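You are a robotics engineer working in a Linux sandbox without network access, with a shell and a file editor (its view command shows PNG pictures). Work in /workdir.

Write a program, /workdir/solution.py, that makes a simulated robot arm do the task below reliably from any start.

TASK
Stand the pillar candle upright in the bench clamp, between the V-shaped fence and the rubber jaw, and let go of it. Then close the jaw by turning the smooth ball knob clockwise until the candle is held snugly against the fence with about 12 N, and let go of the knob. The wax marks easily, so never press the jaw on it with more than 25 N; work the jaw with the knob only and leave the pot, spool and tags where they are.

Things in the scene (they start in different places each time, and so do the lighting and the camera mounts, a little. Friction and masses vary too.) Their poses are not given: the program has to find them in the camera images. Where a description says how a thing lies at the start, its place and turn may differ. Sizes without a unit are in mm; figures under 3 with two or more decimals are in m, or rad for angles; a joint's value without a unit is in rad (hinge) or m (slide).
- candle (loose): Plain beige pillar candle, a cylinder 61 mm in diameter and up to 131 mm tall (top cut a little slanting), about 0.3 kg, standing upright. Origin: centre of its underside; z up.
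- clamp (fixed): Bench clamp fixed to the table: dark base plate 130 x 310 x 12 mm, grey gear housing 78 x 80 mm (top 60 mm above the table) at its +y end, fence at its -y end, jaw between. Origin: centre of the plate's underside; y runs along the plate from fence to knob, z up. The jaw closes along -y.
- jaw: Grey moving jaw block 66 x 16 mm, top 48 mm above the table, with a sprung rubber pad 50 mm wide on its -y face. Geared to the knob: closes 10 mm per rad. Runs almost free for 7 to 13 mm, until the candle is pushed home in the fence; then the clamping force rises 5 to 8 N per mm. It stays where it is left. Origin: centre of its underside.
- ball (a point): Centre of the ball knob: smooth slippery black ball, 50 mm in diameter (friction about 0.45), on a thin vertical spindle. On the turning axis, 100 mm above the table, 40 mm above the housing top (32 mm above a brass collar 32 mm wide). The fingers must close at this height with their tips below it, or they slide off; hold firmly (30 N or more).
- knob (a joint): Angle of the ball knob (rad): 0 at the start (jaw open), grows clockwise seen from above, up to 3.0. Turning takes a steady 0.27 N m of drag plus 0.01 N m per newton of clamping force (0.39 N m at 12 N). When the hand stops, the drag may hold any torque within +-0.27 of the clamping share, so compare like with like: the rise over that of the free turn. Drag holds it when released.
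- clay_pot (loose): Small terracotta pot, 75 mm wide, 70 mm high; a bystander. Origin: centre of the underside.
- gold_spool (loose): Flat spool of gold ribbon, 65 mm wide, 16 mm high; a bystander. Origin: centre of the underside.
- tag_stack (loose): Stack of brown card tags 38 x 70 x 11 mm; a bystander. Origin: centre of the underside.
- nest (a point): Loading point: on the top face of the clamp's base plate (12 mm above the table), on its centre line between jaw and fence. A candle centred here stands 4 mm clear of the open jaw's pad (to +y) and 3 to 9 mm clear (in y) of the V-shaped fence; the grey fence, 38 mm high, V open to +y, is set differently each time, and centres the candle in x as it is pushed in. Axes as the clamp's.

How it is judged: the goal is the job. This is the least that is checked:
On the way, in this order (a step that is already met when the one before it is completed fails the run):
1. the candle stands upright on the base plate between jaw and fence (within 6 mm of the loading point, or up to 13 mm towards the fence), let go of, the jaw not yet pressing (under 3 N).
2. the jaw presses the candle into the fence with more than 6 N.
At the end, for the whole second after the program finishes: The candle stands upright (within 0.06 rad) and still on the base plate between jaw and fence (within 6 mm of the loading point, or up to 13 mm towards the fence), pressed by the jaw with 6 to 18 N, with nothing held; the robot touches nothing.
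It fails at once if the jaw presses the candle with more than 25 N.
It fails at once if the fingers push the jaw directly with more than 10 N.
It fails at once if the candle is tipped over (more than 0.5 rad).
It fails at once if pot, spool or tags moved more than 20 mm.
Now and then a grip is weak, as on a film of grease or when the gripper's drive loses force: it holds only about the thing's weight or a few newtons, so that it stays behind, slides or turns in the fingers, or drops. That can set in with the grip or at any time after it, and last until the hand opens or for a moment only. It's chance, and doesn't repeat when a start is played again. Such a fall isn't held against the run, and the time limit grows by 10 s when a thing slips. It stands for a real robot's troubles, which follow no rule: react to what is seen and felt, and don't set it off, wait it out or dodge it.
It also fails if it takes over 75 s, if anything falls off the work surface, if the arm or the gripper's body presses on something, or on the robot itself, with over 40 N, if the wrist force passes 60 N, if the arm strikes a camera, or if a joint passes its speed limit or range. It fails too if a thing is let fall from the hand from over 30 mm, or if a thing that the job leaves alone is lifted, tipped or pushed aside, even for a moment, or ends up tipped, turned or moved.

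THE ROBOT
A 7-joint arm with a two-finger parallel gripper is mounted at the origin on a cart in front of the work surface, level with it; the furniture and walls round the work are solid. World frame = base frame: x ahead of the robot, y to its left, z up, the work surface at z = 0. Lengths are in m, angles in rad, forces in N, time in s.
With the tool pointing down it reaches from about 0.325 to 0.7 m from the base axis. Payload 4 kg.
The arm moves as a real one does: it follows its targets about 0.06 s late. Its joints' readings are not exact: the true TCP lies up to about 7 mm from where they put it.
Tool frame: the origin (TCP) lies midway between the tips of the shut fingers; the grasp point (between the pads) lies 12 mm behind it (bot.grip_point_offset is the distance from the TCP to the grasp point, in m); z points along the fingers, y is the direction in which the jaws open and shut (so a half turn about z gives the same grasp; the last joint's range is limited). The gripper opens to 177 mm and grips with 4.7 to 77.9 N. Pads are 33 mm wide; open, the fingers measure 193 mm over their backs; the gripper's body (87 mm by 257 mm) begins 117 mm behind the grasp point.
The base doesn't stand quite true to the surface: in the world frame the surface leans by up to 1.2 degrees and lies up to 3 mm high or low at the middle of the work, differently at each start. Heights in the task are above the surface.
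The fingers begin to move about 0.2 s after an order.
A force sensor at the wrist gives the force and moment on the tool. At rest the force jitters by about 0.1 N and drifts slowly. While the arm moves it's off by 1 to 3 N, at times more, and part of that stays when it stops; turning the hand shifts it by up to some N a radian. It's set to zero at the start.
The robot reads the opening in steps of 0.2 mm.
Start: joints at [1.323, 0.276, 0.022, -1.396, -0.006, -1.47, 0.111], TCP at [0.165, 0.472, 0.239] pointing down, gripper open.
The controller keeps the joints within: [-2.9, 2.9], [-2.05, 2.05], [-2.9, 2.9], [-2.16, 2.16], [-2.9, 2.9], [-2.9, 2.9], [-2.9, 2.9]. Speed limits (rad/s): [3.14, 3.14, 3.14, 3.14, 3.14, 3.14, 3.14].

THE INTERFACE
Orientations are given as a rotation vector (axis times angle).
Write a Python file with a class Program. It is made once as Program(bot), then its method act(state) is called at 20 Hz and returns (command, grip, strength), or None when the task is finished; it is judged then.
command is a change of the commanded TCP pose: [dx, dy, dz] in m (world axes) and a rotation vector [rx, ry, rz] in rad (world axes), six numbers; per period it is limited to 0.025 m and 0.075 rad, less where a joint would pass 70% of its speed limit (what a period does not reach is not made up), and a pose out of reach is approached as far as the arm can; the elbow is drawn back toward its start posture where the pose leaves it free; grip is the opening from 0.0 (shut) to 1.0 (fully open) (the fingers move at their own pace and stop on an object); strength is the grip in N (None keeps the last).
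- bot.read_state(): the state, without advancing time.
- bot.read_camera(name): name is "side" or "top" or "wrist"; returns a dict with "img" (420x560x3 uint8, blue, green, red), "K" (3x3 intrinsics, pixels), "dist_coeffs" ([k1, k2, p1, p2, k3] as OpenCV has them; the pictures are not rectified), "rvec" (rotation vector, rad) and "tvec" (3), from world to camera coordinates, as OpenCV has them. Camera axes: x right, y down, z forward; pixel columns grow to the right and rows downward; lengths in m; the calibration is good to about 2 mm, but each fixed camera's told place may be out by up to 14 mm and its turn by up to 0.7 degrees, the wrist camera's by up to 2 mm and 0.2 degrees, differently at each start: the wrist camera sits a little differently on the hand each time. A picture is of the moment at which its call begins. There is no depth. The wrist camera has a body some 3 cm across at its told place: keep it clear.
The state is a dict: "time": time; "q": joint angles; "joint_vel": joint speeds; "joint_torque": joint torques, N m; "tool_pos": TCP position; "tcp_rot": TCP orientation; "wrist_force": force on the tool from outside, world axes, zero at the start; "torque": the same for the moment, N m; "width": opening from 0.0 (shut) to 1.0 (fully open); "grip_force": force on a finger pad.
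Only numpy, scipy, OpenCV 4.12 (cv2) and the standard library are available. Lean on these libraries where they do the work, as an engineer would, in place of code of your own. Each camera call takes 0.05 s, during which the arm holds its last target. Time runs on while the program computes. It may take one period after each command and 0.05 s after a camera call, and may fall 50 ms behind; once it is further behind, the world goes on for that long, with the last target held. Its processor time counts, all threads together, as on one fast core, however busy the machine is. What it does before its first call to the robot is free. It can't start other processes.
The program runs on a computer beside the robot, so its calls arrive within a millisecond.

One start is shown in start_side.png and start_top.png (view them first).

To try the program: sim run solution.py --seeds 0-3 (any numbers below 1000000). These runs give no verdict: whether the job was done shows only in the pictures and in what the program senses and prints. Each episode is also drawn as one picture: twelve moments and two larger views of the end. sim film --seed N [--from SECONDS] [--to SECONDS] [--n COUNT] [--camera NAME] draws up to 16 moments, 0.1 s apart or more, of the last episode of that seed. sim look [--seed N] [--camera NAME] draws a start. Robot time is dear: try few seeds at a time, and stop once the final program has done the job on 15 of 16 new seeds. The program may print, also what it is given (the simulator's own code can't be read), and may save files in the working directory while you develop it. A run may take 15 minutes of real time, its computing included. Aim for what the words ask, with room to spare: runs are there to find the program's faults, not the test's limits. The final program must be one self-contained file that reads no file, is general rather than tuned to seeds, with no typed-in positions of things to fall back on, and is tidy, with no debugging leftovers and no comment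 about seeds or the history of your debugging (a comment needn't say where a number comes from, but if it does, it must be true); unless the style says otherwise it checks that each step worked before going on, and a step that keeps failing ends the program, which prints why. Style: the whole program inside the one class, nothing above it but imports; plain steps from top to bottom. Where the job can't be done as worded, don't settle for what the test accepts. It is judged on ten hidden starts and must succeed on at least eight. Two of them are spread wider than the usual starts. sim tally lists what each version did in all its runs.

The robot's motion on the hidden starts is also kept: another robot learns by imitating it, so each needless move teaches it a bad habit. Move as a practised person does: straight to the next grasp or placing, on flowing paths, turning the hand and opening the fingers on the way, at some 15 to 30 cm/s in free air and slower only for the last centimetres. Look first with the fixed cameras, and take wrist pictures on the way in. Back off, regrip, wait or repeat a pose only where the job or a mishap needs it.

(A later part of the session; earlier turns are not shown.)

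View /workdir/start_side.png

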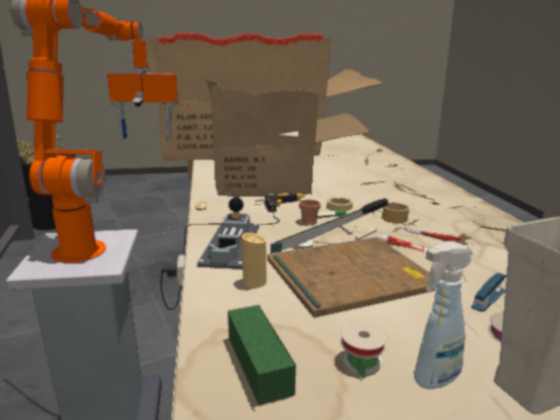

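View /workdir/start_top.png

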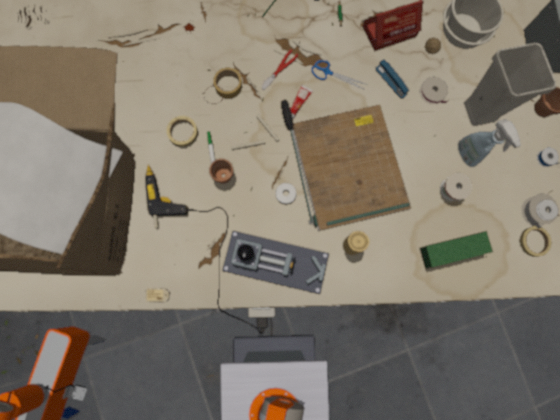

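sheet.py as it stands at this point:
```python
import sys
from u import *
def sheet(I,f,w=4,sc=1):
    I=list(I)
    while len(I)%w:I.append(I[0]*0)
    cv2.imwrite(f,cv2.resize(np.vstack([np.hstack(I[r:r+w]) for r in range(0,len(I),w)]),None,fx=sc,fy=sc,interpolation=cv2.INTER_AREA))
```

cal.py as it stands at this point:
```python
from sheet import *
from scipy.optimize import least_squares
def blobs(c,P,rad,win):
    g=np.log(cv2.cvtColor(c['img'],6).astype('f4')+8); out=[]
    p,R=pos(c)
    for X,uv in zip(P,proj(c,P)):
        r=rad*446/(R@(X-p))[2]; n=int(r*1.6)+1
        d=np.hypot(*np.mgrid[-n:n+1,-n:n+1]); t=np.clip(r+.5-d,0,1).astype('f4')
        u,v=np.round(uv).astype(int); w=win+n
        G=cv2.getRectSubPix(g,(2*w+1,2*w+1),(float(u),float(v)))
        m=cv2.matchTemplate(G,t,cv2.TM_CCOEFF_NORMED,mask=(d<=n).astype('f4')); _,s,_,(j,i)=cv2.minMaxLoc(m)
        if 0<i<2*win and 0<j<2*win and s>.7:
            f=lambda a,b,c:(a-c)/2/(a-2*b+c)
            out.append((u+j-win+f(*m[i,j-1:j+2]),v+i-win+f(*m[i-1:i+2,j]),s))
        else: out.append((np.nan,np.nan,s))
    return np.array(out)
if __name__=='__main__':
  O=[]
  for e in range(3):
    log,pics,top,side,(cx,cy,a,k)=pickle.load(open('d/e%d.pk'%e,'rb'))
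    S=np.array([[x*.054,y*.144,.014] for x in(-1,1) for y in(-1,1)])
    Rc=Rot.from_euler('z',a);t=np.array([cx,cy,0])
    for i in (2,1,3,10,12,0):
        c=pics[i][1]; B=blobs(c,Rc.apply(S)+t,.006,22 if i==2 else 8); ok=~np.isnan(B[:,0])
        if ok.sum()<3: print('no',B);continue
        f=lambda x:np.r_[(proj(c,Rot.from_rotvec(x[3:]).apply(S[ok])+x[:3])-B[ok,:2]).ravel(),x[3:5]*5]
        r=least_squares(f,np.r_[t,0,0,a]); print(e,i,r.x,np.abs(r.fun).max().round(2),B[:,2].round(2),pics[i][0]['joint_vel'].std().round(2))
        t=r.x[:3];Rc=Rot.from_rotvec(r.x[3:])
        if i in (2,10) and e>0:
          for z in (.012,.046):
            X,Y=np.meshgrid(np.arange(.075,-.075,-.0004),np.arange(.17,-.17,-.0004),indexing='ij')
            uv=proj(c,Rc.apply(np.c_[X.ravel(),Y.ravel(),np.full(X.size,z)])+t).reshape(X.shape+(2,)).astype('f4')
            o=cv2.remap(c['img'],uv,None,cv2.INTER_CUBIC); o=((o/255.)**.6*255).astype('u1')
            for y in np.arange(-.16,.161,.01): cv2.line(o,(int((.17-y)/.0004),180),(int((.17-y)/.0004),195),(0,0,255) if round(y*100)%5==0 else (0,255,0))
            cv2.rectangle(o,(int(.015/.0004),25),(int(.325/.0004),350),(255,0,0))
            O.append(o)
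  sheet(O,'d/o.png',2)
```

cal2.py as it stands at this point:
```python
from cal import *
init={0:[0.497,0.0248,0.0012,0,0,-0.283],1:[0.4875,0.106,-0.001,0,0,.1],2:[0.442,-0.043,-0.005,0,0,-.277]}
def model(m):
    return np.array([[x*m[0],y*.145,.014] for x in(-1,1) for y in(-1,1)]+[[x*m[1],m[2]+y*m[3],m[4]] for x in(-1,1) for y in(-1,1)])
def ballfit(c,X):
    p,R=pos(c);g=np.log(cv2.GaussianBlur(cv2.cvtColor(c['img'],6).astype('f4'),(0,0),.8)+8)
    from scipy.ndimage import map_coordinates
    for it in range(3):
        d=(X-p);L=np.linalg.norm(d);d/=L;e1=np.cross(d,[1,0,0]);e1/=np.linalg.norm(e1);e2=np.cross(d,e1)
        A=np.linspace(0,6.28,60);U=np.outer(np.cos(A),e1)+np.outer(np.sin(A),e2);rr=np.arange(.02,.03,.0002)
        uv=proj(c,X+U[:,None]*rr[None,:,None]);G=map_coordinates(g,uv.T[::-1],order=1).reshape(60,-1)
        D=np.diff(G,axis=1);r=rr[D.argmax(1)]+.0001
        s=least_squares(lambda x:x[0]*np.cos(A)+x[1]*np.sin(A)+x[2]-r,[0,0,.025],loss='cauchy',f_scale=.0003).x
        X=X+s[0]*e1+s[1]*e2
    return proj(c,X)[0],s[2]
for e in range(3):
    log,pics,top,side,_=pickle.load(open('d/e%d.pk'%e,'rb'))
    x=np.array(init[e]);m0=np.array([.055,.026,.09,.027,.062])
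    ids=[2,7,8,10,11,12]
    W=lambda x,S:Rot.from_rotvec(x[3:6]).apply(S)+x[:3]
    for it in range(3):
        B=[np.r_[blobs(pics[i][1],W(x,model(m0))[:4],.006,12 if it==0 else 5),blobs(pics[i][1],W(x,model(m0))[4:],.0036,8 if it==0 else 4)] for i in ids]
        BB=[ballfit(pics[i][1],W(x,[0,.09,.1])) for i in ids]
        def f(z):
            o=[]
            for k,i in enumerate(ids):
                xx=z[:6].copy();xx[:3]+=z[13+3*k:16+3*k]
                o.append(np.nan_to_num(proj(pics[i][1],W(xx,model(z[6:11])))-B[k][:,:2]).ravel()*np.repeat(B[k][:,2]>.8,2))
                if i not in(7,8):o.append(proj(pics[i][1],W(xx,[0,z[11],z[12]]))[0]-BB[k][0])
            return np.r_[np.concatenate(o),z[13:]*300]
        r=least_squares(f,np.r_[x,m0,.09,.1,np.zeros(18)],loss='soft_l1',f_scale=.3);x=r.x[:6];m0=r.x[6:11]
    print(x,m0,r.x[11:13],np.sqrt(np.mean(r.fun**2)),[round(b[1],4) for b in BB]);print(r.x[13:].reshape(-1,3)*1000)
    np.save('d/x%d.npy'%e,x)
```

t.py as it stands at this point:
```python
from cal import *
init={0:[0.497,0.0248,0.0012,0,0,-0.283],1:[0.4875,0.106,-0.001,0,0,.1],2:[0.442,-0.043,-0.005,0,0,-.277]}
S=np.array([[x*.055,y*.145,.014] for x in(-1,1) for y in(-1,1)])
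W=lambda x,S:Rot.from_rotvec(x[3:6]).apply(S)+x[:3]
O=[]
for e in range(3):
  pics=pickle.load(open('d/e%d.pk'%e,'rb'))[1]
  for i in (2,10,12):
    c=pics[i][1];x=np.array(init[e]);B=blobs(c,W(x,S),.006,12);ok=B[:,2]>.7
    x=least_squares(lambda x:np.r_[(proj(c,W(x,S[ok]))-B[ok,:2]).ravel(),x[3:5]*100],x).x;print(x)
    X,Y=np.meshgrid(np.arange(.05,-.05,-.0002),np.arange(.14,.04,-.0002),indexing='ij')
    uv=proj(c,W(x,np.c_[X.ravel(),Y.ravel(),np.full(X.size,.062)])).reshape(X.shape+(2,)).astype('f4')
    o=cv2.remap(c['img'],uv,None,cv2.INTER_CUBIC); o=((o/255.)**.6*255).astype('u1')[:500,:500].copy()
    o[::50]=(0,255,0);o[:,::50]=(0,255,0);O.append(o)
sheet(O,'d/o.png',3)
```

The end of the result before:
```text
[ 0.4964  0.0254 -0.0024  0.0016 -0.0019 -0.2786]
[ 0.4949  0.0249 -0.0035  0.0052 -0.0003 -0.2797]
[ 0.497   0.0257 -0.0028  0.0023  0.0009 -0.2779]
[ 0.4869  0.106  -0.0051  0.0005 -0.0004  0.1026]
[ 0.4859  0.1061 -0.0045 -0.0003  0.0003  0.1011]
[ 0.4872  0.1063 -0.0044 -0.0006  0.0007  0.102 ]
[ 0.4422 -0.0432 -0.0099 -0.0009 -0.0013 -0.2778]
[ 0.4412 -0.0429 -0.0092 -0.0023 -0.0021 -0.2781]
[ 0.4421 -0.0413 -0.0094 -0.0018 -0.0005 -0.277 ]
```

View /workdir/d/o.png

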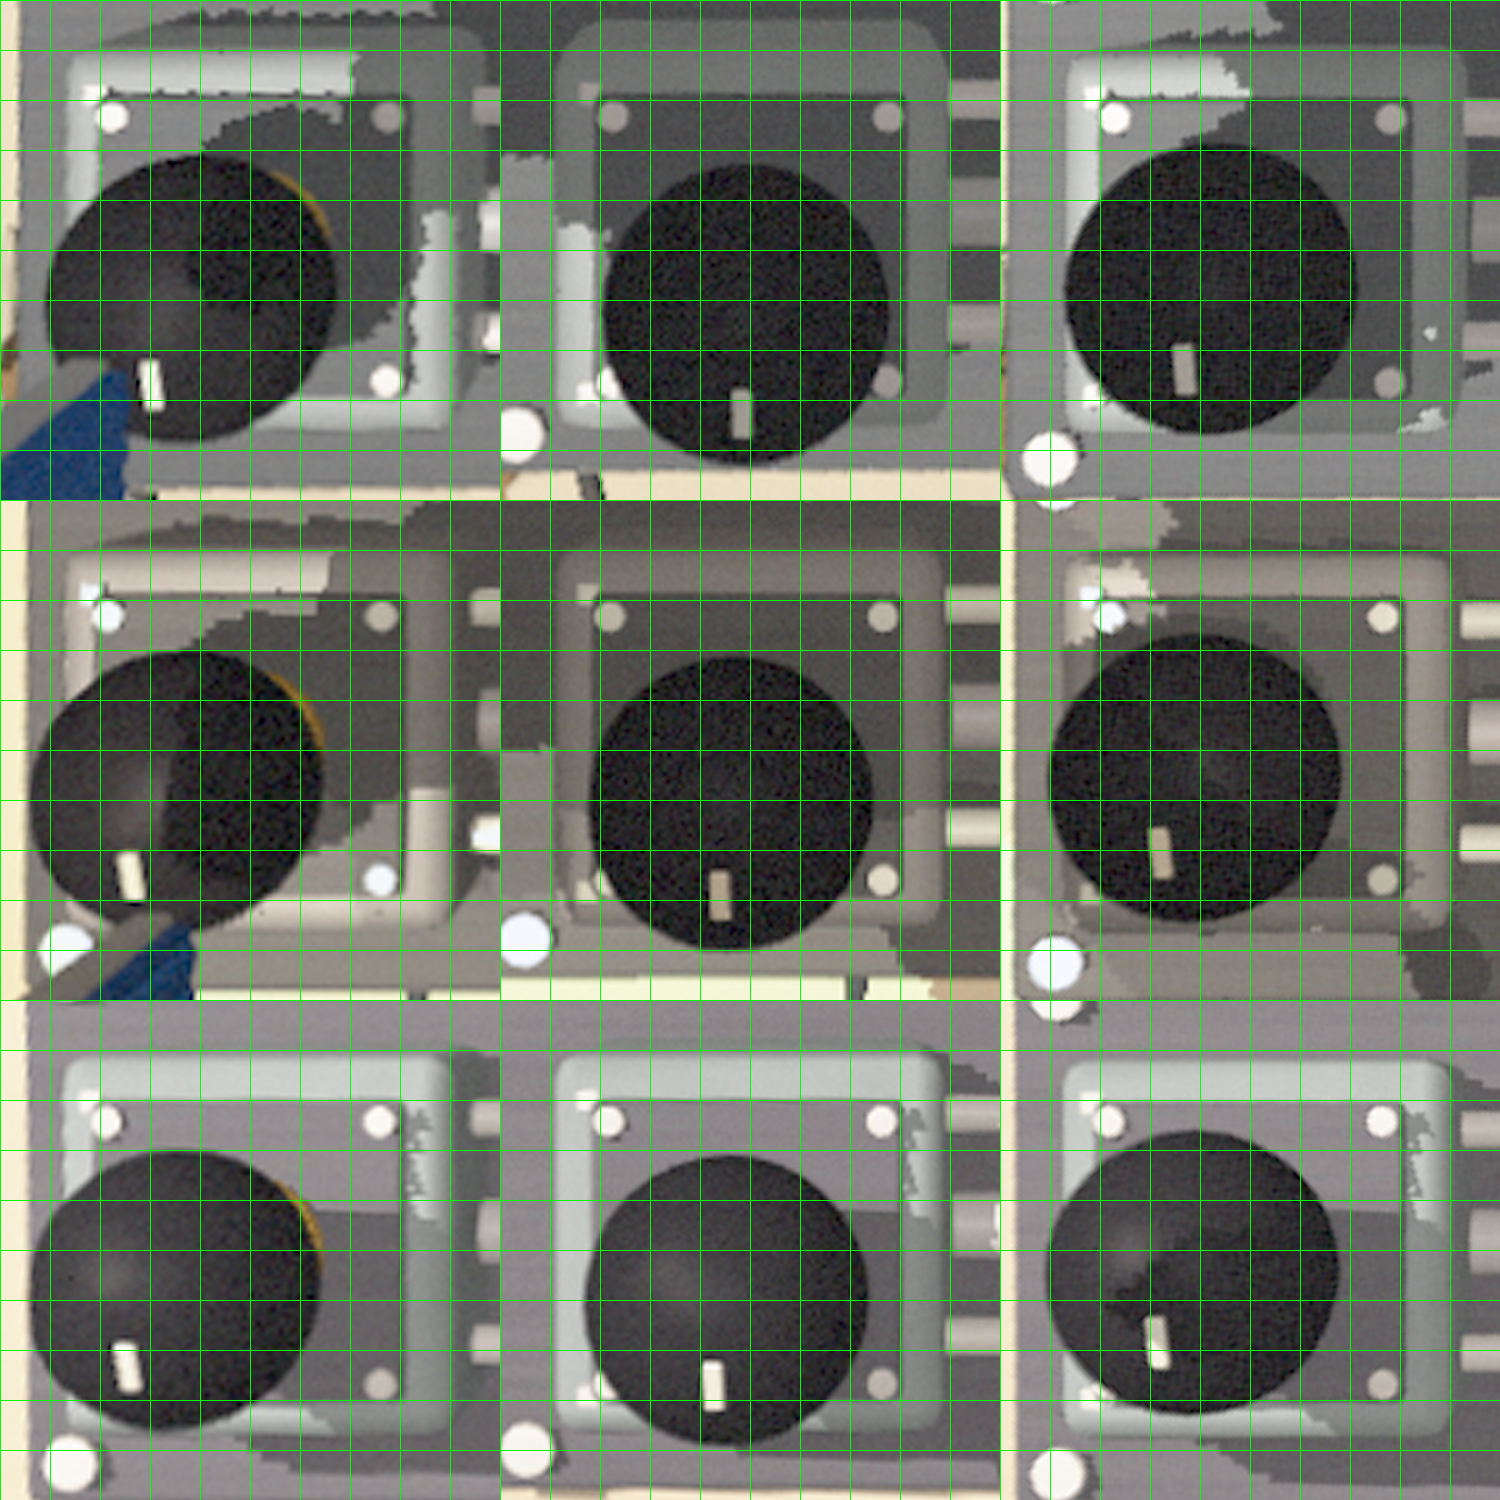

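```bash
cd /workdir; sed -i 's/n=int(r\*1.6)+1/n=int(r+2.5)/' cal.py; sed -i 's/,.0036,8 if/,.0032,5 if/; s/>.8,2/>.75,2/; s/z\[13:\]\*300\]/z[13:]*300,(z[6:11]-[.055,.0265,.0907,.0273,.062])*30]/; s/\[.055,.026,.09,.027,.062\]/[.055,.0265,.0907,.0273,.062]/; s/0.0248,0.0012,0,0,-0.283/0.0254,-0.0028,0,0,-0.279/;s/0.106,-0.001/0.106,-0.0045/;s/-0.043,-0.005/-0.043,-0.0095/' cal2.py; python3 cal2.py
cat > t.py <<'E'
from cal import *
# triangulate hand-picked points
def ray(c,uv):
    p,R=pos(c);d=R.T@np.r_[cv2.undistortPoints(np.array([[uv]],float),np.array(c['K']),np.array(c['dist_coeffs'])).ravel(),1];return p,d/np.linalg.norm(d)
def tri(L):
    A=0;b=0
    for c,uv in L:
        p,d=ray(c,uv);M=np.eye(3)-np.outer(d,d);A=A+M;b=b+M@p
    return np.linalg.solve(A,b)
P=[[c for s,c in pickle.load(open('d/e%d.pk'%e,'rb'))[1]] for e in range(3)]
print('block',tri([(P[0][4],(1024-560,636-420)),(P[0][5],(1511-1120,666-420)),(P[0][6],(405,1105-840))]))
print('block',tri([(P[1][4],(987-560,596-420)),(P[1][5],(1440-1120,569-420)),(P[1][6],(330,995-840))]))
print('hinge',tri([(P[1][2],(1605-1120,133)),(P[1][3],(420,518-420)),(P[1][7],(980-560,966-840)),(P[1][8],(1567-1120,966-840))]))
print('boardcorner',tri([(P[0][4],(920-560,447-420)),(P[0][5],(1407-1120,479-420)),(P[0][6],(283,888-840))]))
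print('wick',tri([(P[0][4],(907-560,590-420)),(P[0][5],(1378-1120,626-420)),(P[0][6],(250,1063-840))]))
c=pickle.load(open('d/g8.pk','rb'))[1]['side']
cv2.imwrite('d/o.png',cv2.resize(c['img'][160:340,160:380],None,fx=5,fy=5,interpolation=cv2.INTER_CUBIC))
E
python3 t.py
```

View /workdir/d/o.png

```text
[ 0.4959  0.0247 -0.0007  0.0257 -0.0006 -0.2836] [0.0547 0.0262 0.0916 0.0272 0.0606] [0.0918 0.0994] 0.11918196058868408 [np.float64(0.0246), np.float64(0.0245), np.float64(0.0201), np.float64(0.0248), np.float64(0.0248), np.float64(0.0247)]
[[ 0.3651  0.1607 -0.3963]
 [ 0.3831  0.7187  0.6518]
 [ 0.061   0.4252  1.1334]
 [-0.6547 -0.3773 -0.4942]
 [-0.9808 -1.3883  0.0014]
 [ 0.5567  0.0309 -0.5558]]
[ 0.4865  0.1062 -0.0034  0.0019  0.006   0.1009] [0.0548 0.0263 0.0912 0.0273 0.0609] [0.0912 0.0995] 0.09723524370707515 [np.float64(0.0247), np.float64(0.0204), np.float64(0.0201), np.float64(0.0248), np.float64(0.0248), np.float64(0.0249)]
[[ 0.4708 -0.0045 -0.3006]
 [ 0.218   0.691   0.4454]
 [ 0.0562  0.5371  0.9998]
 [-0.5847 -0.2794 -0.3692]
 [-1.0206 -1.3448 -0.1547]
 [ 0.6152  0.0344 -0.3458]]
[ 0.442  -0.0427 -0.0085 -0.0064 -0.0099 -0.2774] [0.0548 0.0263 0.0908 0.0273 0.0614] [0.0906 0.1007] 0.11302484731233511 [np.float64(0.0247), np.float64(0.0204), np.float64(0.0201), np.float64(0.0249), np.float64(0.0249), np.float64(0.0249)]
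[[ 0.3889 -0.2484 -0.2656]
 [ 0.2671  0.1993  0.3313]
 [ 0.0942  0.2475  0.9358]
 [-0.7256 -0.1378 -0.1598]
 [-0.3017 -1.5282 -0.4446]
 [ 0.1639  1.2411 -0.18  ]]
block [ 0.4237 -0.4786  0.0581]
block [ 0.426  -0.4785  0.0744]
hinge [ 0.5703 -0.104   0.0667]
boardcorner [ 0.6135 -0.4389  0.0251]
wick [ 0.5096 -0.3814  0.1159]
```

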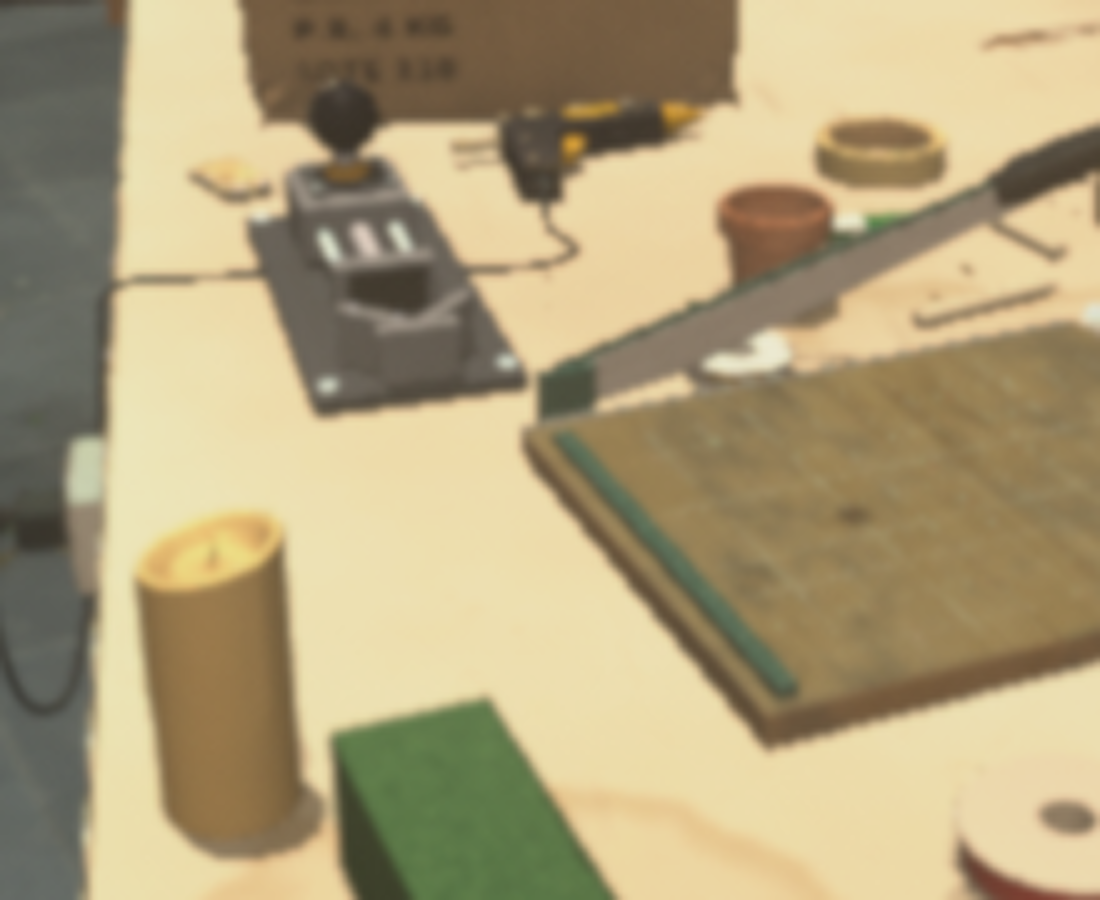

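```bash
cd /workdir; cat > solution.py <<'E'
import cv2
import numpy as np
from scipy.optimize import least_squares
from scipy.spatial.transform import Rotation


class Program:
    """Stands the candle in the bench clamp and tightens the knob by feel.

    Poses of things are [x, y, z, lean about x, lean about y, yaw] in the world frame. The hand's
    pose is written the same way, with the tool pointing down. The steps are generators that yield
    one command per control period.
    """

    PERIOD = 0.05
    OPENING = 0.177
    TRIES = 4

    # Clamp, in its own frame. Screw heads are [x, y, z, radius].
    SCREWS = np.array([[x, y, 0.014, 0.006] for x in (-0.0548, 0.0548) for y in (-0.145, 0.145)]
                      + [[x, y, 0.061, 0.0032] for x in (-0.0263, 0.0263) for y in (0.0637, 0.1183)])
    NEST = np.array([0.0, -0.0925, 0.012])
    BALL = np.array([0.0, 0.091, 0.100])

    # Candle: [foot x, y, z, lean about x, lean about y, mean height, slant of the top along x, along y].
    RADIUS = 0.0303
    HEIGHT = 0.124
    GRASP_HEIGHT = 0.088      # fingertips above the candle's foot
    CARRY_HEIGHT = 0.082      # foot above the table: clears the fence and the clutter near the clamp
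    HOVER_HEIGHT = 0.165      # fingertips above the table: clears the candle standing in the clamp
    CANDLE_GRIP = 20.0

    KNOB_GRIP = 55.0
    KNOB_DRAG = 0.27
    TORQUE_PER_NEWTON = 0.01
    CLAMP_FORCE = 12.0

    def __init__(self, bot):
        cv2.setNumThreads(1)
        self.bot = bot
        self.steps = self.job()
        self.moves = []
        self.opening, self.strength = 1.0, self.CANDLE_GRIP

    def act(self, state):
        self.state = state
        try:
            return next(self.steps, None)
        except RuntimeError as trouble:
            print(f"Stopped at {state['time']:.1f} s: {trouble}")
            return None

    # ---------------------------------------------------------------- the job

    def job(self):
        self.survey()
        yield from self.fly_over_clamp()
        for _ in range(self.TRIES):
            yield from self.grasp_candle()
            if (yield from self.carry_to_nest()):
                yield from self.lower_into_nest()
            yield from self.let_go_of_candle()
            if self.candle_in_nest():
                break
            print("The candle is not in the clamp; taking it again.")
        else:
            raise RuntimeError("could not stand the candle in the clamp")
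        yield from self.reach_for_knob()
        yield from self.tighten()
        yield from self.withdraw()

    def survey(self):
        """Find clamp and candle roughly in the top camera's picture."""
        self.target = self.hand_pose()
        self.goal = self.target.copy()
        self.past_target = self.target.copy()
        self.velocity = np.zeros(6)
        top = self.bot.read_camera("top")
        _, pose = self.match_clamp(top, [0.45, 0.0, 0.0], (0.25, 0.45), np.arange(-180, 180, 10), 0.006)
        score, self.clamp = self.match_clamp(top, pose[:3], (0.02, 0.02), np.degrees(pose[5]) + np.arange(-8, 9, 2), 0.003)
        if score < 0.5:
            raise RuntimeError("the clamp is not in the top picture")
        self.clamp_doubt = np.diag([0.02, 0.02, 0.008, 0.015, 0.015, 0.05]) ** 2
        self.candle = np.r_[self.spot_candle(top), 0, 0, 0, self.HEIGHT, 0, 0]
        self.yaw = (self.clamp[5] + np.pi / 2) % np.pi - np.pi / 2

    def fly_over_clamp(self):
        """Head for the candle by way of the clamp, and measure the clamp in passing."""
        self.opening = 0.105 / self.OPENING
        rough = self.clamp.copy()
        inward = -0.04 * np.array([np.cos(self.yaw), np.sin(self.yaw)])
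        view = np.r_[rough[:2] + inward, 0.235, 0, 0, self.yaw]
        yield from self.wait(self.glide(view) - 0.45)
        self.glide(np.r_[self.candle[:2], 0.19, 0, 0, self.yaw])
        yield from self.wait(0.2)
        for _ in range(self.TRIES):
            picture = self.bot.read_camera("wrist")
            _, pose = self.match_clamp(picture, rough[:3], (0.045, 0.045), np.degrees(rough[5]) + np.arange(-4, 5, 2), 0.004)
            if self.measure_clamp(picture, pose, 10):
                break
            yield from self.wait(self.glide(view) + 0.2)
        else:
            raise RuntimeError("the wrist camera cannot make out the clamp")
        # The top camera's error is much the same at the candle as at the clamp.
        self.candle[:2] += self.clamp[:2] - rough[:2]
        self.candle[2] = self.table_height(self.candle)
        self.candle[3:5] = self.clamp[3:5]
        self.yaw += self.clamp[5] - rough[5]

    def grasp_candle(self):
        """Come down over the candle, correcting from a wrist picture, and close on its upper part."""
        for _ in range(self.TRIES):
            self.glide(self.hand_over(self.candle, 0.19), max(self.time_left(), 0.4))
            yield from self.wait(self.time_left() - 0.3)
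            self.glide(self.hand_over(self.candle, 0.15), 0.7)
            yield from self.wait(0.2)
            if self.measure_standing_candle(self.bot.read_camera("wrist"), 0.04):
                break
        else:
            raise RuntimeError("the wrist camera cannot find the candle standing upright")
        self.glide(self.hand_over(self.candle, 0.15), 0.45)
        yield from self.wait(0.25)
        self.glide(self.hand_over(self.candle, self.GRASP_HEIGHT), 0.75)
        yield from self.wait(0.45)
        self.glide(self.hand_over(self.candle, self.GRASP_HEIGHT) - self.servo_error(), 0.3)
        yield from self.wait(0.15)
        self.opening, self.strength = 0.0, self.CANDLE_GRIP
        yield from self.wait(2.0, lambda: self.state["grip_force"] > 0.7 * self.CANDLE_GRIP)
        self.measure_standing_candle(self.bot.read_camera("wrist"), 0.01)
        self.note_hold()

    def carry_to_nest(self):
        """Lift the candle and bring it over the loading point. False if it did not come along."""
        start = self.goal.copy()
        lost = lambda: self.width() < 2 * self.RADIUS - 0.006
        if lost():
            return False
        self.glide(start + [0, 0, self.CARRY_HEIGHT, 0, 0, 0], 0.9)
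        yield from self.wait(0.3)
        slid = self.measure_held_candle(self.bot.read_camera("wrist"))
        if slid is None or slid > 0.004:
            print("The candle slips in the fingers; setting it down.")
            yield from self.halt()
            yield from self.wait(self.glide(start), self.pressing(4.0))
            yield from self.halt()
            return False
        yield from self.wait(0.25, lost)
        if not lost():
            self.glide(self.hand_for_nest(self.CARRY_HEIGHT))
            yield from self.wait(self.time_left() - 0.15, lost)
        if lost():
            print("The candle fell from the fingers.")
            yield from self.halt()
            return False
        return True

    def lower_into_nest(self):
        """Line the candle up from pictures that show both it and the clamp, then lower it until it stands."""
        for height in (0.056, 0.044):
            picture = self.bot.read_camera("wrist")
            self.measure_clamp(picture, self.clamp, 8)
            self.measure_held_candle(picture)
            self.glide(self.hand_for_nest(height) - self.servo_error(), 0.45)
            yield from self.wait(0.35 if height > 0.05 else 0.2)
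        self.glide(self.goal - self.hand_for_nest(0.044) + self.hand_for_nest(self.NEST[2] + 0.002), 0.7)
        touching = self.pressing(3.5)
        yield from self.wait(0.5, touching)
        if not touching():
            self.glide(self.goal - [0, 0, 0.008, 0, 0, 0], 0.9)
            yield from self.wait(1.0, touching)
        self.moves, self.goal = [], self.target.copy()

    def let_go_of_candle(self):
        """Open, rise clear of the candle and see where it stands."""
        self.update_candle_from_hand()
        self.opening = 0.095 / self.OPENING
        yield from self.wait(1.0, lambda: self.width() > 2 * self.RADIUS + 0.008)
        self.glide(np.r_[self.goal[:2], max(self.goal[2], self.table_height(self.goal) + self.HOVER_HEIGHT), self.goal[3:]], 0.6)
        yield from self.wait(0.45)
        picture = self.bot.read_camera("wrist")
        self.measure_clamp(picture, self.clamp, 8)
        self.candle[2] = self.table_height(self.candle) + self.NEST[2] * self.over_plate(self.candle)
        self.candle[3:5] = self.clamp[3:5]
        self.seen = self.measure_standing_candle(picture, 0.03)

    def candle_in_nest(self):
        x, y, _ = self.in_frame(self.clamp, self.candle[:3]) - self.NEST
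        return self.seen and abs(x) < 0.0045 and -0.011 < y < 0.0045

    def reach_for_knob(self):
        """Cross to the ball, turning the hand back on the way, and come down round it."""
        self.opening = 0.085 / self.OPENING
        ball = self.in_world(self.clamp, self.BALL)
        self.yaw = np.arctan2(ball[1], ball[0]) + 0.4
        yield from self.wait(self.glide(self.hand_for_ball(0.07)) - 0.3)
        self.glide(self.hand_for_ball(0.045), 0.5)
        yield from self.wait(0.15)
        self.measure_clamp(self.bot.read_camera("wrist"), self.clamp, 8)
        self.glide(self.hand_for_ball(0.0), 0.65)
        yield from self.wait(0.4)
        self.glide(self.hand_for_ball(0.0) - self.servo_error(), 0.25)
        yield from self.wait(0.25)

    def tighten(self):
        """Turn the knob until its torque has risen over the free turn's by the clamping share."""
        free, turned = [], 0.0
        for _ in range(self.TRIES):
            force0, torque0 = self.state["wrist_force"].copy(), self.state["torque"][2]
            self.opening, self.strength = 0.0, 20.0
            for _ in range(30):
                if self.state["grip_force"] > 0.85 * self.KNOB_GRIP:
                    break
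                if self.state["grip_force"] > 10:
                    self.strength = self.KNOB_GRIP
                yield self.yield_to(self.state["wrist_force"] - force0, 0.0)
            if abs(self.width() - 0.05) > 0.006:
                raise RuntimeError("the fingers did not close on the ball")

            recent, speed, swing, weak = [], 0.0, 0.0, 0
            while weak < 3 and self.state["q"][6] < 2.7:
                torque = self.state["torque"][2] - torque0
                recent = recent[-1:] + [torque]
                holding = torque > 0.7 * self.KNOB_DRAG
                weak = 0 if holding or swing < 0.2 else weak + 1
                if holding and swing > 0.15 and turned < 0.4:
                    free.append(torque)
                drag = np.median(free) if len(free) > 2 else self.KNOB_DRAG
                clamping = (np.mean(recent) - drag) / self.TORQUE_PER_NEWTON
                if clamping > self.CLAMP_FORCE - 0.5:
                    print(f"Clamped with about {clamping:.1f} N after {turned:.2f} rad.")
                    return
                if turned > 2.0:
                    raise RuntimeError("the knob turns on without the clamping force rising")
                cruise = 0.7 if turned < 0.6 else 0.45
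                speed = min(speed + 0.12, cruise, max(0.12, 0.05 * (self.CLAMP_FORCE - clamping)))
                swing += speed * self.PERIOD
                turned += speed * self.PERIOD * holding
                yield self.yield_to(self.state["wrist_force"] - force0, -speed)

            print("The fingers slip on the ball; taking a new grip.")
            self.opening = 0.07 / self.OPENING
            yield from self.wait(1.0, lambda: self.width() > 0.058)
            yield from self.wait(self.glide(self.hand_for_ball(0.0) - self.servo_error()))
        raise RuntimeError("the fingers keep slipping on the ball")

    def withdraw(self):
        self.opening = 0.085 / self.OPENING
        yield from self.wait(1.5, lambda: self.width() > 0.06)
        if self.width() < 0.06:
            raise RuntimeError("the fingers do not open")
        yield from self.wait(self.glide(self.goal + [0, 0, 0.08, 0, 0, 0], 0.7) + 0.1)

    # ---------------------------------------------------------------- motion

    def glide(self, goal, duration=None):
        """Add a smooth move to goal; it blends with the moves still under way. Returns its duration."""
        delta = goal - self.goal
        if duration is None:
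            duration = max(0.35 + np.linalg.norm(delta[:3]) / 0.24, abs(delta[5]) / 0.8)
        self.moves.append([delta, duration, 0.0])
        self.goal = goal.copy()
        return duration

    def time_left(self):
        return max([duration - elapsed for _, duration, elapsed in self.moves], default=0.0)

    def wait(self, seconds, until=lambda: False):
        """Let the moves run for that long, or until the condition holds."""
        for _ in range(round(seconds / self.PERIOD)):
            if until():
                return
            step = np.zeros(6)
            for move in self.moves:
                share = np.clip((move[2] + np.array([0, self.PERIOD])) / move[1], 0, 1)
                step += move[0] * np.diff(share ** 2 * (3 - 2 * share))
                move[2] += self.PERIOD
            self.moves = [move for move in self.moves if move[2] < move[1]]
            yield self.command(step)

    def halt(self):
        """Drop the moves under way and brake."""
        step, self.moves = self.velocity * self.PERIOD, []
        for share in (0.6, 0.3, 0.0):
            yield self.command(share * step)
        self.goal = self.target.copy()

    def yield_to(self, force, yaw_rate):
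        """One period of turning while giving way to the force, which keeps the hand on the knob's axis."""
        step = np.r_[np.clip(2e-5 * force, -4e-4, 4e-4), 0, 0, yaw_rate * self.PERIOD]
        self.goal = self.goal + step
        return self.command(step)

    def command(self, step):
        self.past_target, self.target = self.target, self.target + step
        self.velocity = step / self.PERIOD
        turn = self.rotation(self.target) * self.rotation(self.past_target).inv()
        return np.r_[step[:3], turn.as_rotvec()], self.opening, self.strength

    def servo_error(self):
        """How far the hand is off its target, the arm's usual lag apart."""
        error = self.hand_pose() - self.past_target
        return np.r_[np.clip(error[:3], -0.006, 0.006), 0, 0, 0]

    def pressing(self, newtons):
        """A condition: the upward force on the hand has grown by that much from now."""
        before = self.state["wrist_force"][2]
        return lambda: self.state["wrist_force"][2] - before > newtons

    def width(self):
        return self.state["width"] * self.OPENING

    # ---------------------------------------------------------------- poses

    @staticmethod
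    def rotation(pose):
        return Rotation.from_euler("zxy", [pose[5], pose[3], pose[4]])

    def in_world(self, pose, points):
        return self.rotation(pose).apply(points) + pose[:3]

    def in_frame(self, pose, points):
        return self.rotation(pose).inv().apply(points - pose[:3])

    def hand_pose(self):
        state = self.bot.read_state()
        upright = Rotation.from_rotvec(state["tcp_rot"]) * Rotation.from_euler("x", np.pi)
        return np.r_[state["tool_pos"], upright.as_euler("zxy")[[1, 2, 0]]]

    def table_height(self, point):
        normal = self.rotation(self.clamp).apply([0, 0, 1])
        return self.clamp[2] - normal[:2] @ (point[:2] - self.clamp[:2]) / normal[2]

    def over_plate(self, point):
        x, y, _ = self.in_frame(self.clamp, point[:3])
        return abs(x) < 0.065 and abs(y) < 0.155

    def hand_over(self, foot, height):
        pose = np.r_[foot[:3], self.clamp[3:5], self.yaw]
        return np.r_[self.in_world(pose, [0, 0, height]), pose[3:]]

    def hand_for_nest(self, height):
        """The hand pose that holds the candle upright over the loading point, its foot at that height."""
        foot = self.in_world(self.clamp, [*self.NEST[:2], height])
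        lean = self.clamp[3:5] - self.held_lean
        pose = np.r_[0, 0, 0, lean, self.yaw]
        return np.r_[foot - self.in_world(pose, self.held_foot), pose[3:]]

    def hand_for_ball(self, above):
        return self.hand_over(self.in_world(self.clamp, self.BALL), above - self.bot.grip_point_offset - 0.004)

    def note_hold(self):
        hand = self.hand_pose()
        self.held_foot = self.in_frame(hand, self.candle[:3])
        self.held_lean = self.candle[3:5] - hand[3:5]

    def update_candle_from_hand(self):
        hand = self.hand_pose()
        self.candle[:5] = np.r_[self.in_world(hand, self.held_foot), hand[3:5] + self.held_lean]

    # ---------------------------------------------------------------- seeing

    @staticmethod
    def project(picture, points):
        """Pixels of world points; the lens model is the radial one that the cameras report."""
        seen = np.reshape(points, (-1, 3)) @ cv2.Rodrigues(np.asarray(picture["rvec"]))[0].T + picture["tvec"]
        flat = seen[:, :2] / seen[:, 2:]
        r2 = np.minimum(np.sum(flat ** 2, axis=1, keepdims=True), 2.0)
        k1, k2, _, _, k3 = picture["dist_coeffs"]
        K = np.asarray(picture["K"])
        return flat * (1 + r2 * (k1 + r2 * (k2 + r2 * k3))) * np.diag(K)[:2] + K[:2, 2]

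    @staticmethod
    def pixels_per_metre(picture, point):
        return picture["K"][0][0] / (cv2.Rodrigues(np.asarray(picture["rvec"]))[0] @ point + picture["tvec"])[2]

    def plan_view(self, picture, centre, reach, cell):
        """The picture laid flat on the level plane through centre; also each cell's world point."""
        nx, ny = (np.asarray(reach) / cell).astype(int)
        x, y = np.mgrid[-nx:nx + 1, -ny:ny + 1] * cell
        points = np.dstack([x, y, 0 * x]) + centre
        pixels = self.project(picture, points).reshape(*x.shape, 2).astype(np.float32)
        return cv2.remap(picture["img"], pixels, None, cv2.INTER_LINEAR, borderMode=cv2.BORDER_REPLICATE), points

    @staticmethod
    def tints(image):
        """Yellowness and redness as log colour ratios, which shading and shadows hardly change."""
        blue, green, red = cv2.split(cv2.log(cv2.GaussianBlur(image.astype(np.float32), (0, 0), 0.8) + 4))
        return (red + green) / 2 - blue, red - green

    def match_clamp(self, picture, centre, reach, degrees, cell):
        """Best score and pose of a grey sketch of the clamp within reach of centre."""
        n = int(0.185 / cell)
        view, points = self.plan_view(picture, np.add(centre, [0, 0, self.NEST[2]]), np.add(reach, n * cell), cell)
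        grey = cv2.cvtColor(view, cv2.COLOR_BGR2GRAY).astype(np.float32)
        x, y = np.mgrid[-n:n + 1, -n:n + 1] * cell
        best = (-1.0, None)
        for yaw in np.radians(degrees):
            u, v = abs(np.cos(yaw) * x + np.sin(yaw) * y), np.cos(yaw) * y - np.sin(yaw) * x
            sketch = np.ones(x.shape, np.float32)
            sketch[(u < 0.065) & (abs(v) < 0.155)] = 0.5
            sketch[(u < 0.039) & (abs(v - self.BALL[1]) < 0.04)] = 0.6
            sketch[(u < 0.028) & (abs(v) < 0.05)] = 0.7
            sketch[np.hypot(u, v - self.BALL[1]) < 0.026] = 0.2
            mask = ((u < 0.08) & (abs(v) < 0.17)).astype(np.float32)
            scores = np.nan_to_num(cv2.matchTemplate(grey, sketch, cv2.TM_CCOEFF_NORMED, mask=mask), posinf=0)
            _, score, _, (j, i) = cv2.minMaxLoc(scores)
            if score > best[0]:
                best = (score, np.r_[points[i + n, j + n, :2], centre[2], 0, 0, yaw])
        return best

    def spot_candle(self, picture):
        """The best candle-sized, wax-coloured blob within the arm's reach."""
        cell = 0.004
        view, points = self.plan_view(picture, [0.45, 0.0, 0.07], (0.3, 0.7), cell)
        radius = np.hypot(points[..., 0], points[..., 1])
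        clear = np.linalg.norm(points[..., :2] - self.target[:2], axis=2) > 0.25
        reachable = (radius > 0.3) & (radius < 0.75) & clear
        table = reachable & (view.sum(axis=2) > np.median(view.sum(axis=2)[reachable]))
        yellow, red = (tint - np.median(tint[table]) for tint in self.tints(view))
        wax = np.clip(yellow, 0, 0.3) * np.exp(-((red - 0.38 * yellow) / 0.07) ** 2)
        distance = np.hypot(*np.mgrid[-15:16, -15:16]) * cell
        disc, ring = distance < self.RADIUS, (distance > 0.045) & (distance < 0.06)
        scores = cv2.filter2D(wax, -1, disc / disc.sum()) - cv2.filter2D(np.clip(yellow, 0, 0.3), -1, ring / ring.sum())
        _, score, _, (j, i) = cv2.minMaxLoc(scores * reachable)
        if score < 0.06:
            raise RuntimeError("the candle is not in the top picture")
        return points[i, j, :2]

    def find_screws(self, picture, pose, reach):
        """Pixels of the bright screw heads within reach pixels of where pose puts them; NaN where unseen."""
        grey = cv2.log(cv2.cvtColor(picture["img"], cv2.COLOR_BGR2GRAY).astype(np.float32) + 8)
        heads = self.in_world(pose, self.SCREWS[:, :3])
        found = np.full((len(heads), 2), np.nan)
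        for k, pixel in enumerate(np.round(self.project(picture, heads))):
            size = self.SCREWS[k, 3] * self.pixels_per_metre(picture, heads[k])
            n = int(size + 2.5)
            if min(*pixel, *(grey.shape[::-1] - pixel)) < n:
                continue
            distance = np.hypot(*np.mgrid[-n:n + 1, -n:n + 1]).astype(np.float32)
            patch = cv2.getRectSubPix(grey, (2 * (n + reach) + 1,) * 2, tuple(pixel))
            scores = cv2.matchTemplate(patch, np.clip(float(size) + 0.5 - distance, 0, 1), cv2.TM_CCOEFF_NORMED,
                                       mask=(distance <= n).astype(np.float32))
            _, score, _, (j, i) = cv2.minMaxLoc(np.nan_to_num(scores, posinf=0))
            if score > 0.72 and 0 < i < 2 * reach and 0 < j < 2 * reach:
                a, b, c = np.array([scores[i, j - 1:j + 2], scores[i - 1:i + 2, j]]).T
                found[k] = pixel + [j - reach, i - reach] + (a - c) / (2 * (a - 2 * b + c))
        return found

    def measure_clamp(self, picture, guess, reach):
        """Refine the clamp's pose from its screw heads, weighed against what earlier pictures showed."""
        # The joint readings' error changes as the arm moves, so old pictures count for less.
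        doubt = self.clamp_doubt + np.diag([0.002, 0.002, 0.0015, 0.002, 0.002, 0.004]) ** 2
        weight = np.linalg.cholesky(np.linalg.inv(doubt)).T
        pose = guess
        for reach in (reach, 3):
            found = self.find_screws(picture, pose, reach)
            seen = ~np.isnan(found[:, 0])
            if seen.sum() < 3:
                return False

            def misfit(pose):
                pixels = self.project(picture, self.in_world(pose, self.SCREWS[seen, :3]))
                return np.r_[(pixels - found[seen]).ravel() / 0.3, weight @ (pose - self.clamp)]

            fit = least_squares(misfit, pose, loss="soft_l1", x_scale=0.002, max_nfev=12, ftol=1e-3)
            pose = fit.x
        if np.sum(np.hypot(*fit.fun[:-6].reshape(-1, 2).T) < 4) < 3:
            return False
        self.clamp, self.clamp_doubt = pose, np.linalg.inv(fit.jac.T @ fit.jac)
        return True

    def candle_outline(self, picture, candle):
        """The candle's outline in the picture, as a convex polygon."""
        angle = np.linspace(0, 2 * np.pi, 40, endpoint=False)
        rim = self.RADIUS * np.c_[np.cos(angle), np.sin(angle)]
        body = np.r_[np.c_[rim, 0 * angle], np.c_[rim, candle[5] + rim @ candle[6:]]]
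        pixels = self.project(picture, self.in_world(np.r_[candle[:5], 0], body))
        return pixels[cv2.convexHull(pixels.astype(np.float32), returnPoints=False).ravel()]

    @staticmethod
    def outward(polygon):
        along = np.roll(polygon, -1, axis=0) - polygon
        return along[:, ::-1] * [1, -1] / np.linalg.norm(along, axis=1, keepdims=True)

    def outline_edges(self, picture, yellow, candle, reach):
        """Where the wax colour ends, searched across the expected outline: pixels and the steps' heights."""
        polygon = self.candle_outline(picture, candle)
        closed = np.r_[polygon, polygon[:1]]
        length = np.r_[0, np.cumsum(np.linalg.norm(np.diff(closed, axis=0), axis=1))]
        at = np.linspace(0, length[-1], 80, endpoint=False)
        points = np.c_[np.interp(at, length, closed[:, 0]), np.interp(at, length, closed[:, 1])]
        normals = self.outward(polygon)[np.searchsorted(length, at, "right") - 1]
        offsets = np.arange(-reach - 1.5, reach + 1.6, 0.5)
        lines = (points[:, None] + normals[:, None] * offsets[:, None]).astype(np.float32)
        profile = cv2.remap(yellow, lines, None, cv2.INTER_LINEAR)
        wax = np.median(profile[:, 0])
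        fall = np.minimum(profile[:, :-6], wax) - np.maximum(profile[:, 6:], wax - 0.5)
        return lines[np.arange(len(at)), fall.argmax(axis=1) + 3], fall.max(axis=1)

    def fit_candle(self, picture, guesses, spread, doubt):
        """Fit the candle's outline from the best of the guesses. spread holds, row by row, the ways in
        which it may differ from self.candle, and doubt how far. Returns None if it does not fit."""
        yellow, _ = self.tints(picture["img"])
        candle = max(guesses, key=lambda guess: self.outline_edges(picture, yellow, guess, 3)[1].mean())
        ways = spread * np.asarray(doubt)[:, None]
        change = np.linalg.lstsq(ways.T, candle - self.candle, rcond=None)[0]
        for reach in (12, 4):
            pixels, steps = self.outline_edges(picture, yellow, self.candle + change @ ways, reach)
            pixels = pixels[steps > 0.1]

            def misfit(change):
                polygon = self.candle_outline(picture, self.candle + change @ ways)
                normals = self.outward(polygon)
                return np.r_[np.max(pixels @ normals.T - np.sum(polygon * normals, axis=1), axis=1), change]

            fit = least_squares(misfit, change, loss="soft_l1", max_nfev=8, ftol=1e-2)
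            change = fit.x
        self.quality = np.sum(abs(fit.fun[:len(pixels)]) < 2) / len(steps)
        return self.candle + change @ ways if self.quality > 0.6 else None

    def measure_standing_candle(self, picture, reach):
        """Find the candle standing within reach of where it is thought to be."""
        cell = 0.002
        middle = self.candle[:3] + [0, 0, 0.09]
        view, points = self.plan_view(picture, middle, (reach + 0.06,) * 2, cell)
        yellow, red = self.tints(view)
        expected = np.zeros(picture["img"].shape[:2], np.float32)
        cv2.fillConvexPoly(expected, np.round(self.candle_outline(picture, self.candle)).astype(np.int32), 1.0)
        shape, _ = self.plan_view({**picture, "img": expected}, middle, (0.06, 0.06), cell)
        _, _, _, (j, i) = cv2.minMaxLoc(cv2.matchTemplate(np.clip(yellow, 0.2, 0.9), shape, cv2.TM_CCOEFF_NORMED))
        guess = self.candle.copy()
        guess[:2] = points[i + len(shape) // 2, j + len(shape) // 2, :2]
        candle = self.fit_candle(picture, [guess], np.eye(8), [reach, reach, 0.002, 0.003, 0.003, 0.002, 0.15, 0.15])
        if candle is not None:
            self.candle = candle
        return candle is not None

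    def measure_held_candle(self, picture):
        """See how the candle sits in the fingers. Returns how far its foot has shifted, None if unseen."""
        self.update_candle_from_hand()
        along, across, up = self.rotation(self.hand_pose()).as_matrix().T
        spread = np.zeros((4, 8))
        spread[:3, :3] = along, across, up
        spread[3, :5] = np.r_[self.held_foot[2] * along, across[:2]]     # a swing between the pads
        guesses = [self.candle - slide * spread[2] for slide in np.arange(0, 0.04, 0.005)]
        candle = self.fit_candle(picture, guesses, spread, [0.002, 0.0005, 0.01, 0.03])
        if candle is None:
            return None
        shift = np.linalg.norm(candle[:3] - self.candle[:3])
        self.candle = candle
        self.note_hold()
        return shift
E
cat > devtail.py <<'E'

import pickle, time, os
Base=Program
class Spy:
    def __init__(s,bot,o): s.b=bot; s.o=o; s.grip_point_offset=bot.grip_point_offset
    def read_state(s): return s.b.read_state()
    def read_camera(s,n):
        st=s.b.read_state(); c=s.b.read_camera(n); s.o.pics.append((n,st,c)); return c
class Program(Base):
    def __init__(s,bot):
        s.pics=[];s.log=[];s.ev=[];np.set_printoptions(precision=4,suppress=True,linewidth=200)
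        super().__init__(Spy(bot,s))
    def note(s,*a):
        s.ev.append(' '.join(str(x) for x in ('%.2f'%s.state['time'],)+a))
    def measure_clamp(s,p,g,r):
        t=time.process_time();ok=super().measure_clamp(p,g,r);t=time.process_time()-t
        s.pics[-1][2]['clamp']=s.clamp.copy()
        s.note('clamp',ok,s.clamp,'%.0fms'%(t*1e3));return ok
    def fit_candle(s,p,*a):
        t=time.process_time();s.pics[-1][2]['pre']=(s.candle.copy(),a);c=super().fit_candle(p,*a);t=time.process_time()-t
        s.pics[-1][2]['candle']=None if c is None else c.copy()
        s.note('candle',c,'q%.2f'%s.quality,'%.0fms'%(t*1e3));return c
    def note_hold(s):
        super().note_hold(); s.note('  hold',s.held_foot,s.held_lean,'w%.4f'%s.width())
    def candle_in_nest(s):
        r=super().candle_in_nest(); print('nest err mm',((s.in_frame(s.clamp,s.candle[:3])-s.NEST)*1e3).round(1),r);return r
    def act(s,st):
        try: r=super().act(st)
        except Exception:
            import traceback;traceback.print_exc();print(traceback.format_exc());r=None
        g=s.steps;names=[]
        while g is not None and g.gi_frame is not None: names.append(g.gi_code.co_name);g=g.gi_yieldfrom
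        s.log.append((st,s.target.copy(),s.opening,s.strength,names[1:2]))
        if r is None:
            n=len([f for f in os.listdir('/workdir/d') if f.startswith('r')])
            pickle.dump((s.log,s.pics,s.ev),open('/workdir/d/r%d.pk'%n,'wb'));print('saved',n)
        return r
E
cat > go.sh <<'E'
cat solution.py devtail.py $2 > dev.py; sim run dev.py --seeds $1
E
cat > show.py <<'E'
import sys
from sheet import *
from solution import Program
def load(n): return pickle.load(open('d/r%s.pk'%n,'rb'))
def draw(n):
    log,pics,ev=load(n);P=Program(None);O=[]
    for nm,st,c in pics:
        if nm!='wrist':continue
        im=c['img'].copy()
        if c.get('candle') is not None: cv2.polylines(im,[(P.candle_outline(c,c['candle'])*16).astype('i4')],True,(255,0,255),1,cv2.LINE_AA,4)
        if 'clamp' in c:
            for uv in P.project(c,P.in_world(c['clamp'],np.r_[P.SCREWS[:,:3],[P.BALL]])): cv2.circle(im,tuple((uv*16).astype(int)),32,(0,0,255),-1,cv2.LINE_AA,4)
        cv2.putText(im,'%.2f'%st['time'],(5,410),0,.7,(255,255,255),2);O.append(im)
    sheet(O,'d/o.png',3)
def table(n,a,b):
    for st,t,o,f,nm in load(n)[0]:
        if a<=st['time']<=b: print('%.2f'%st['time'],nm[0][:8] if nm else '',(st['tool_pos']*1e3).round(1),((t[:3]-st['tool_pos'])*1e3).round(1),'yaw%.3f q7 %.3f'%(t[5],st['q'][6]),st['wrist_force'].round(1),st['torque'].round(3),'w%.1f g%.1f'%(st['width']*177,st['grip_force']))
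if __name__=='__main__':
    if len(sys.argv)>2: table(sys.argv[1],float(sys.argv[2]),float(sys.argv[3]))
    else: draw(sys.argv[1]);print('\n'.join(load(sys.argv[1])[2]))
E
cat > t.py <<'E'
from show import *
import time
class B:
    def read_state(s):return st
    def read_camera(s,n):return c[n]
for i in range(12):
    st,c=pickle.load(open('d/g%d.pk'%i,'rb'));P=Program(B());t=time.time();P.survey();print(P.clamp,P.candle[:2],P.target,time.time()-t)
E
python3 t.py
```

```text
[ 0.501   0.021   0.      0.      0.     -0.3142] [ 0.506 -0.384] [ 0.1626  0.4722  0.235  -0.0054  0.0024  1.2386] 0.21528196334838867
[ 0.528   0.072   0.      0.      0.     -0.2793] [ 0.374 -0.272] [ 0.1626  0.4722  0.2349 -0.0048  0.0044  1.2366] 0.20438766479492188
[0.516  0.126  0.     0.     0.     0.1745] [ 0.482 -0.372] [ 0.1621  0.4739  0.2362 -0.0016  0.0036  1.2397] 0.20218563079833984
[0.48  0.027 0.    0.    0.    0.   ] [ 0.374 -0.296] [ 0.1641  0.4732  0.2361 -0.0016  0.0035  1.2327] 0.20346355438232422
[ 0.522   0.072   0.      0.      0.     -0.2793] [ 0.37  -0.292] [ 0.1621  0.4738  0.2362 -0.0016  0.0037  1.2394] 0.2034299373626709
[ 0.516   0.057   0.      0.      0.     -0.1047] [ 0.418 -0.356] [0.1629 0.4737 0.2383 0.0021 0.0007 1.2397] 0.2049858570098877
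[ 0.477   0.051   0.      0.      0.     -0.1745] [ 0.478 -0.4  ] [0.1625 0.4738 0.2382 0.0026 0.0026 1.2377] 0.20290684700012207
[ 0.462   0.147   0.      0.      0.     -0.1745] [ 0.51  -0.376] [ 0.164   0.4733  0.2361 -0.0014  0.0036  1.2338] 0.20401978492736816
[0.486  0.093  0.     0.     0.     0.0698] [ 0.374 -0.44 ] [ 0.1619  0.4723  0.2349 -0.0049  0.0044  1.2388] 0.19895219802856445
[ 0.465   0.039   0.      0.      0.     -0.2443] [ 0.446 -0.368] [ 0.1622  0.4738  0.2362 -0.0016  0.0037  1.2394] 0.2075817584991455
[0.468  0.165  0.     0.     0.     0.0698] [ 0.494 -0.36 ] [ 0.1618  0.4723  0.2369 -0.0012  0.0034  1.2395] 0.20473146438598633
[ 0.42   -0.048   0.      0.      0.     -0.2793] [ 0.418 -0.348] [ 0.1636  0.4717  0.2349 -0.005   0.0043  1.2341] 0.20787262916564941
```

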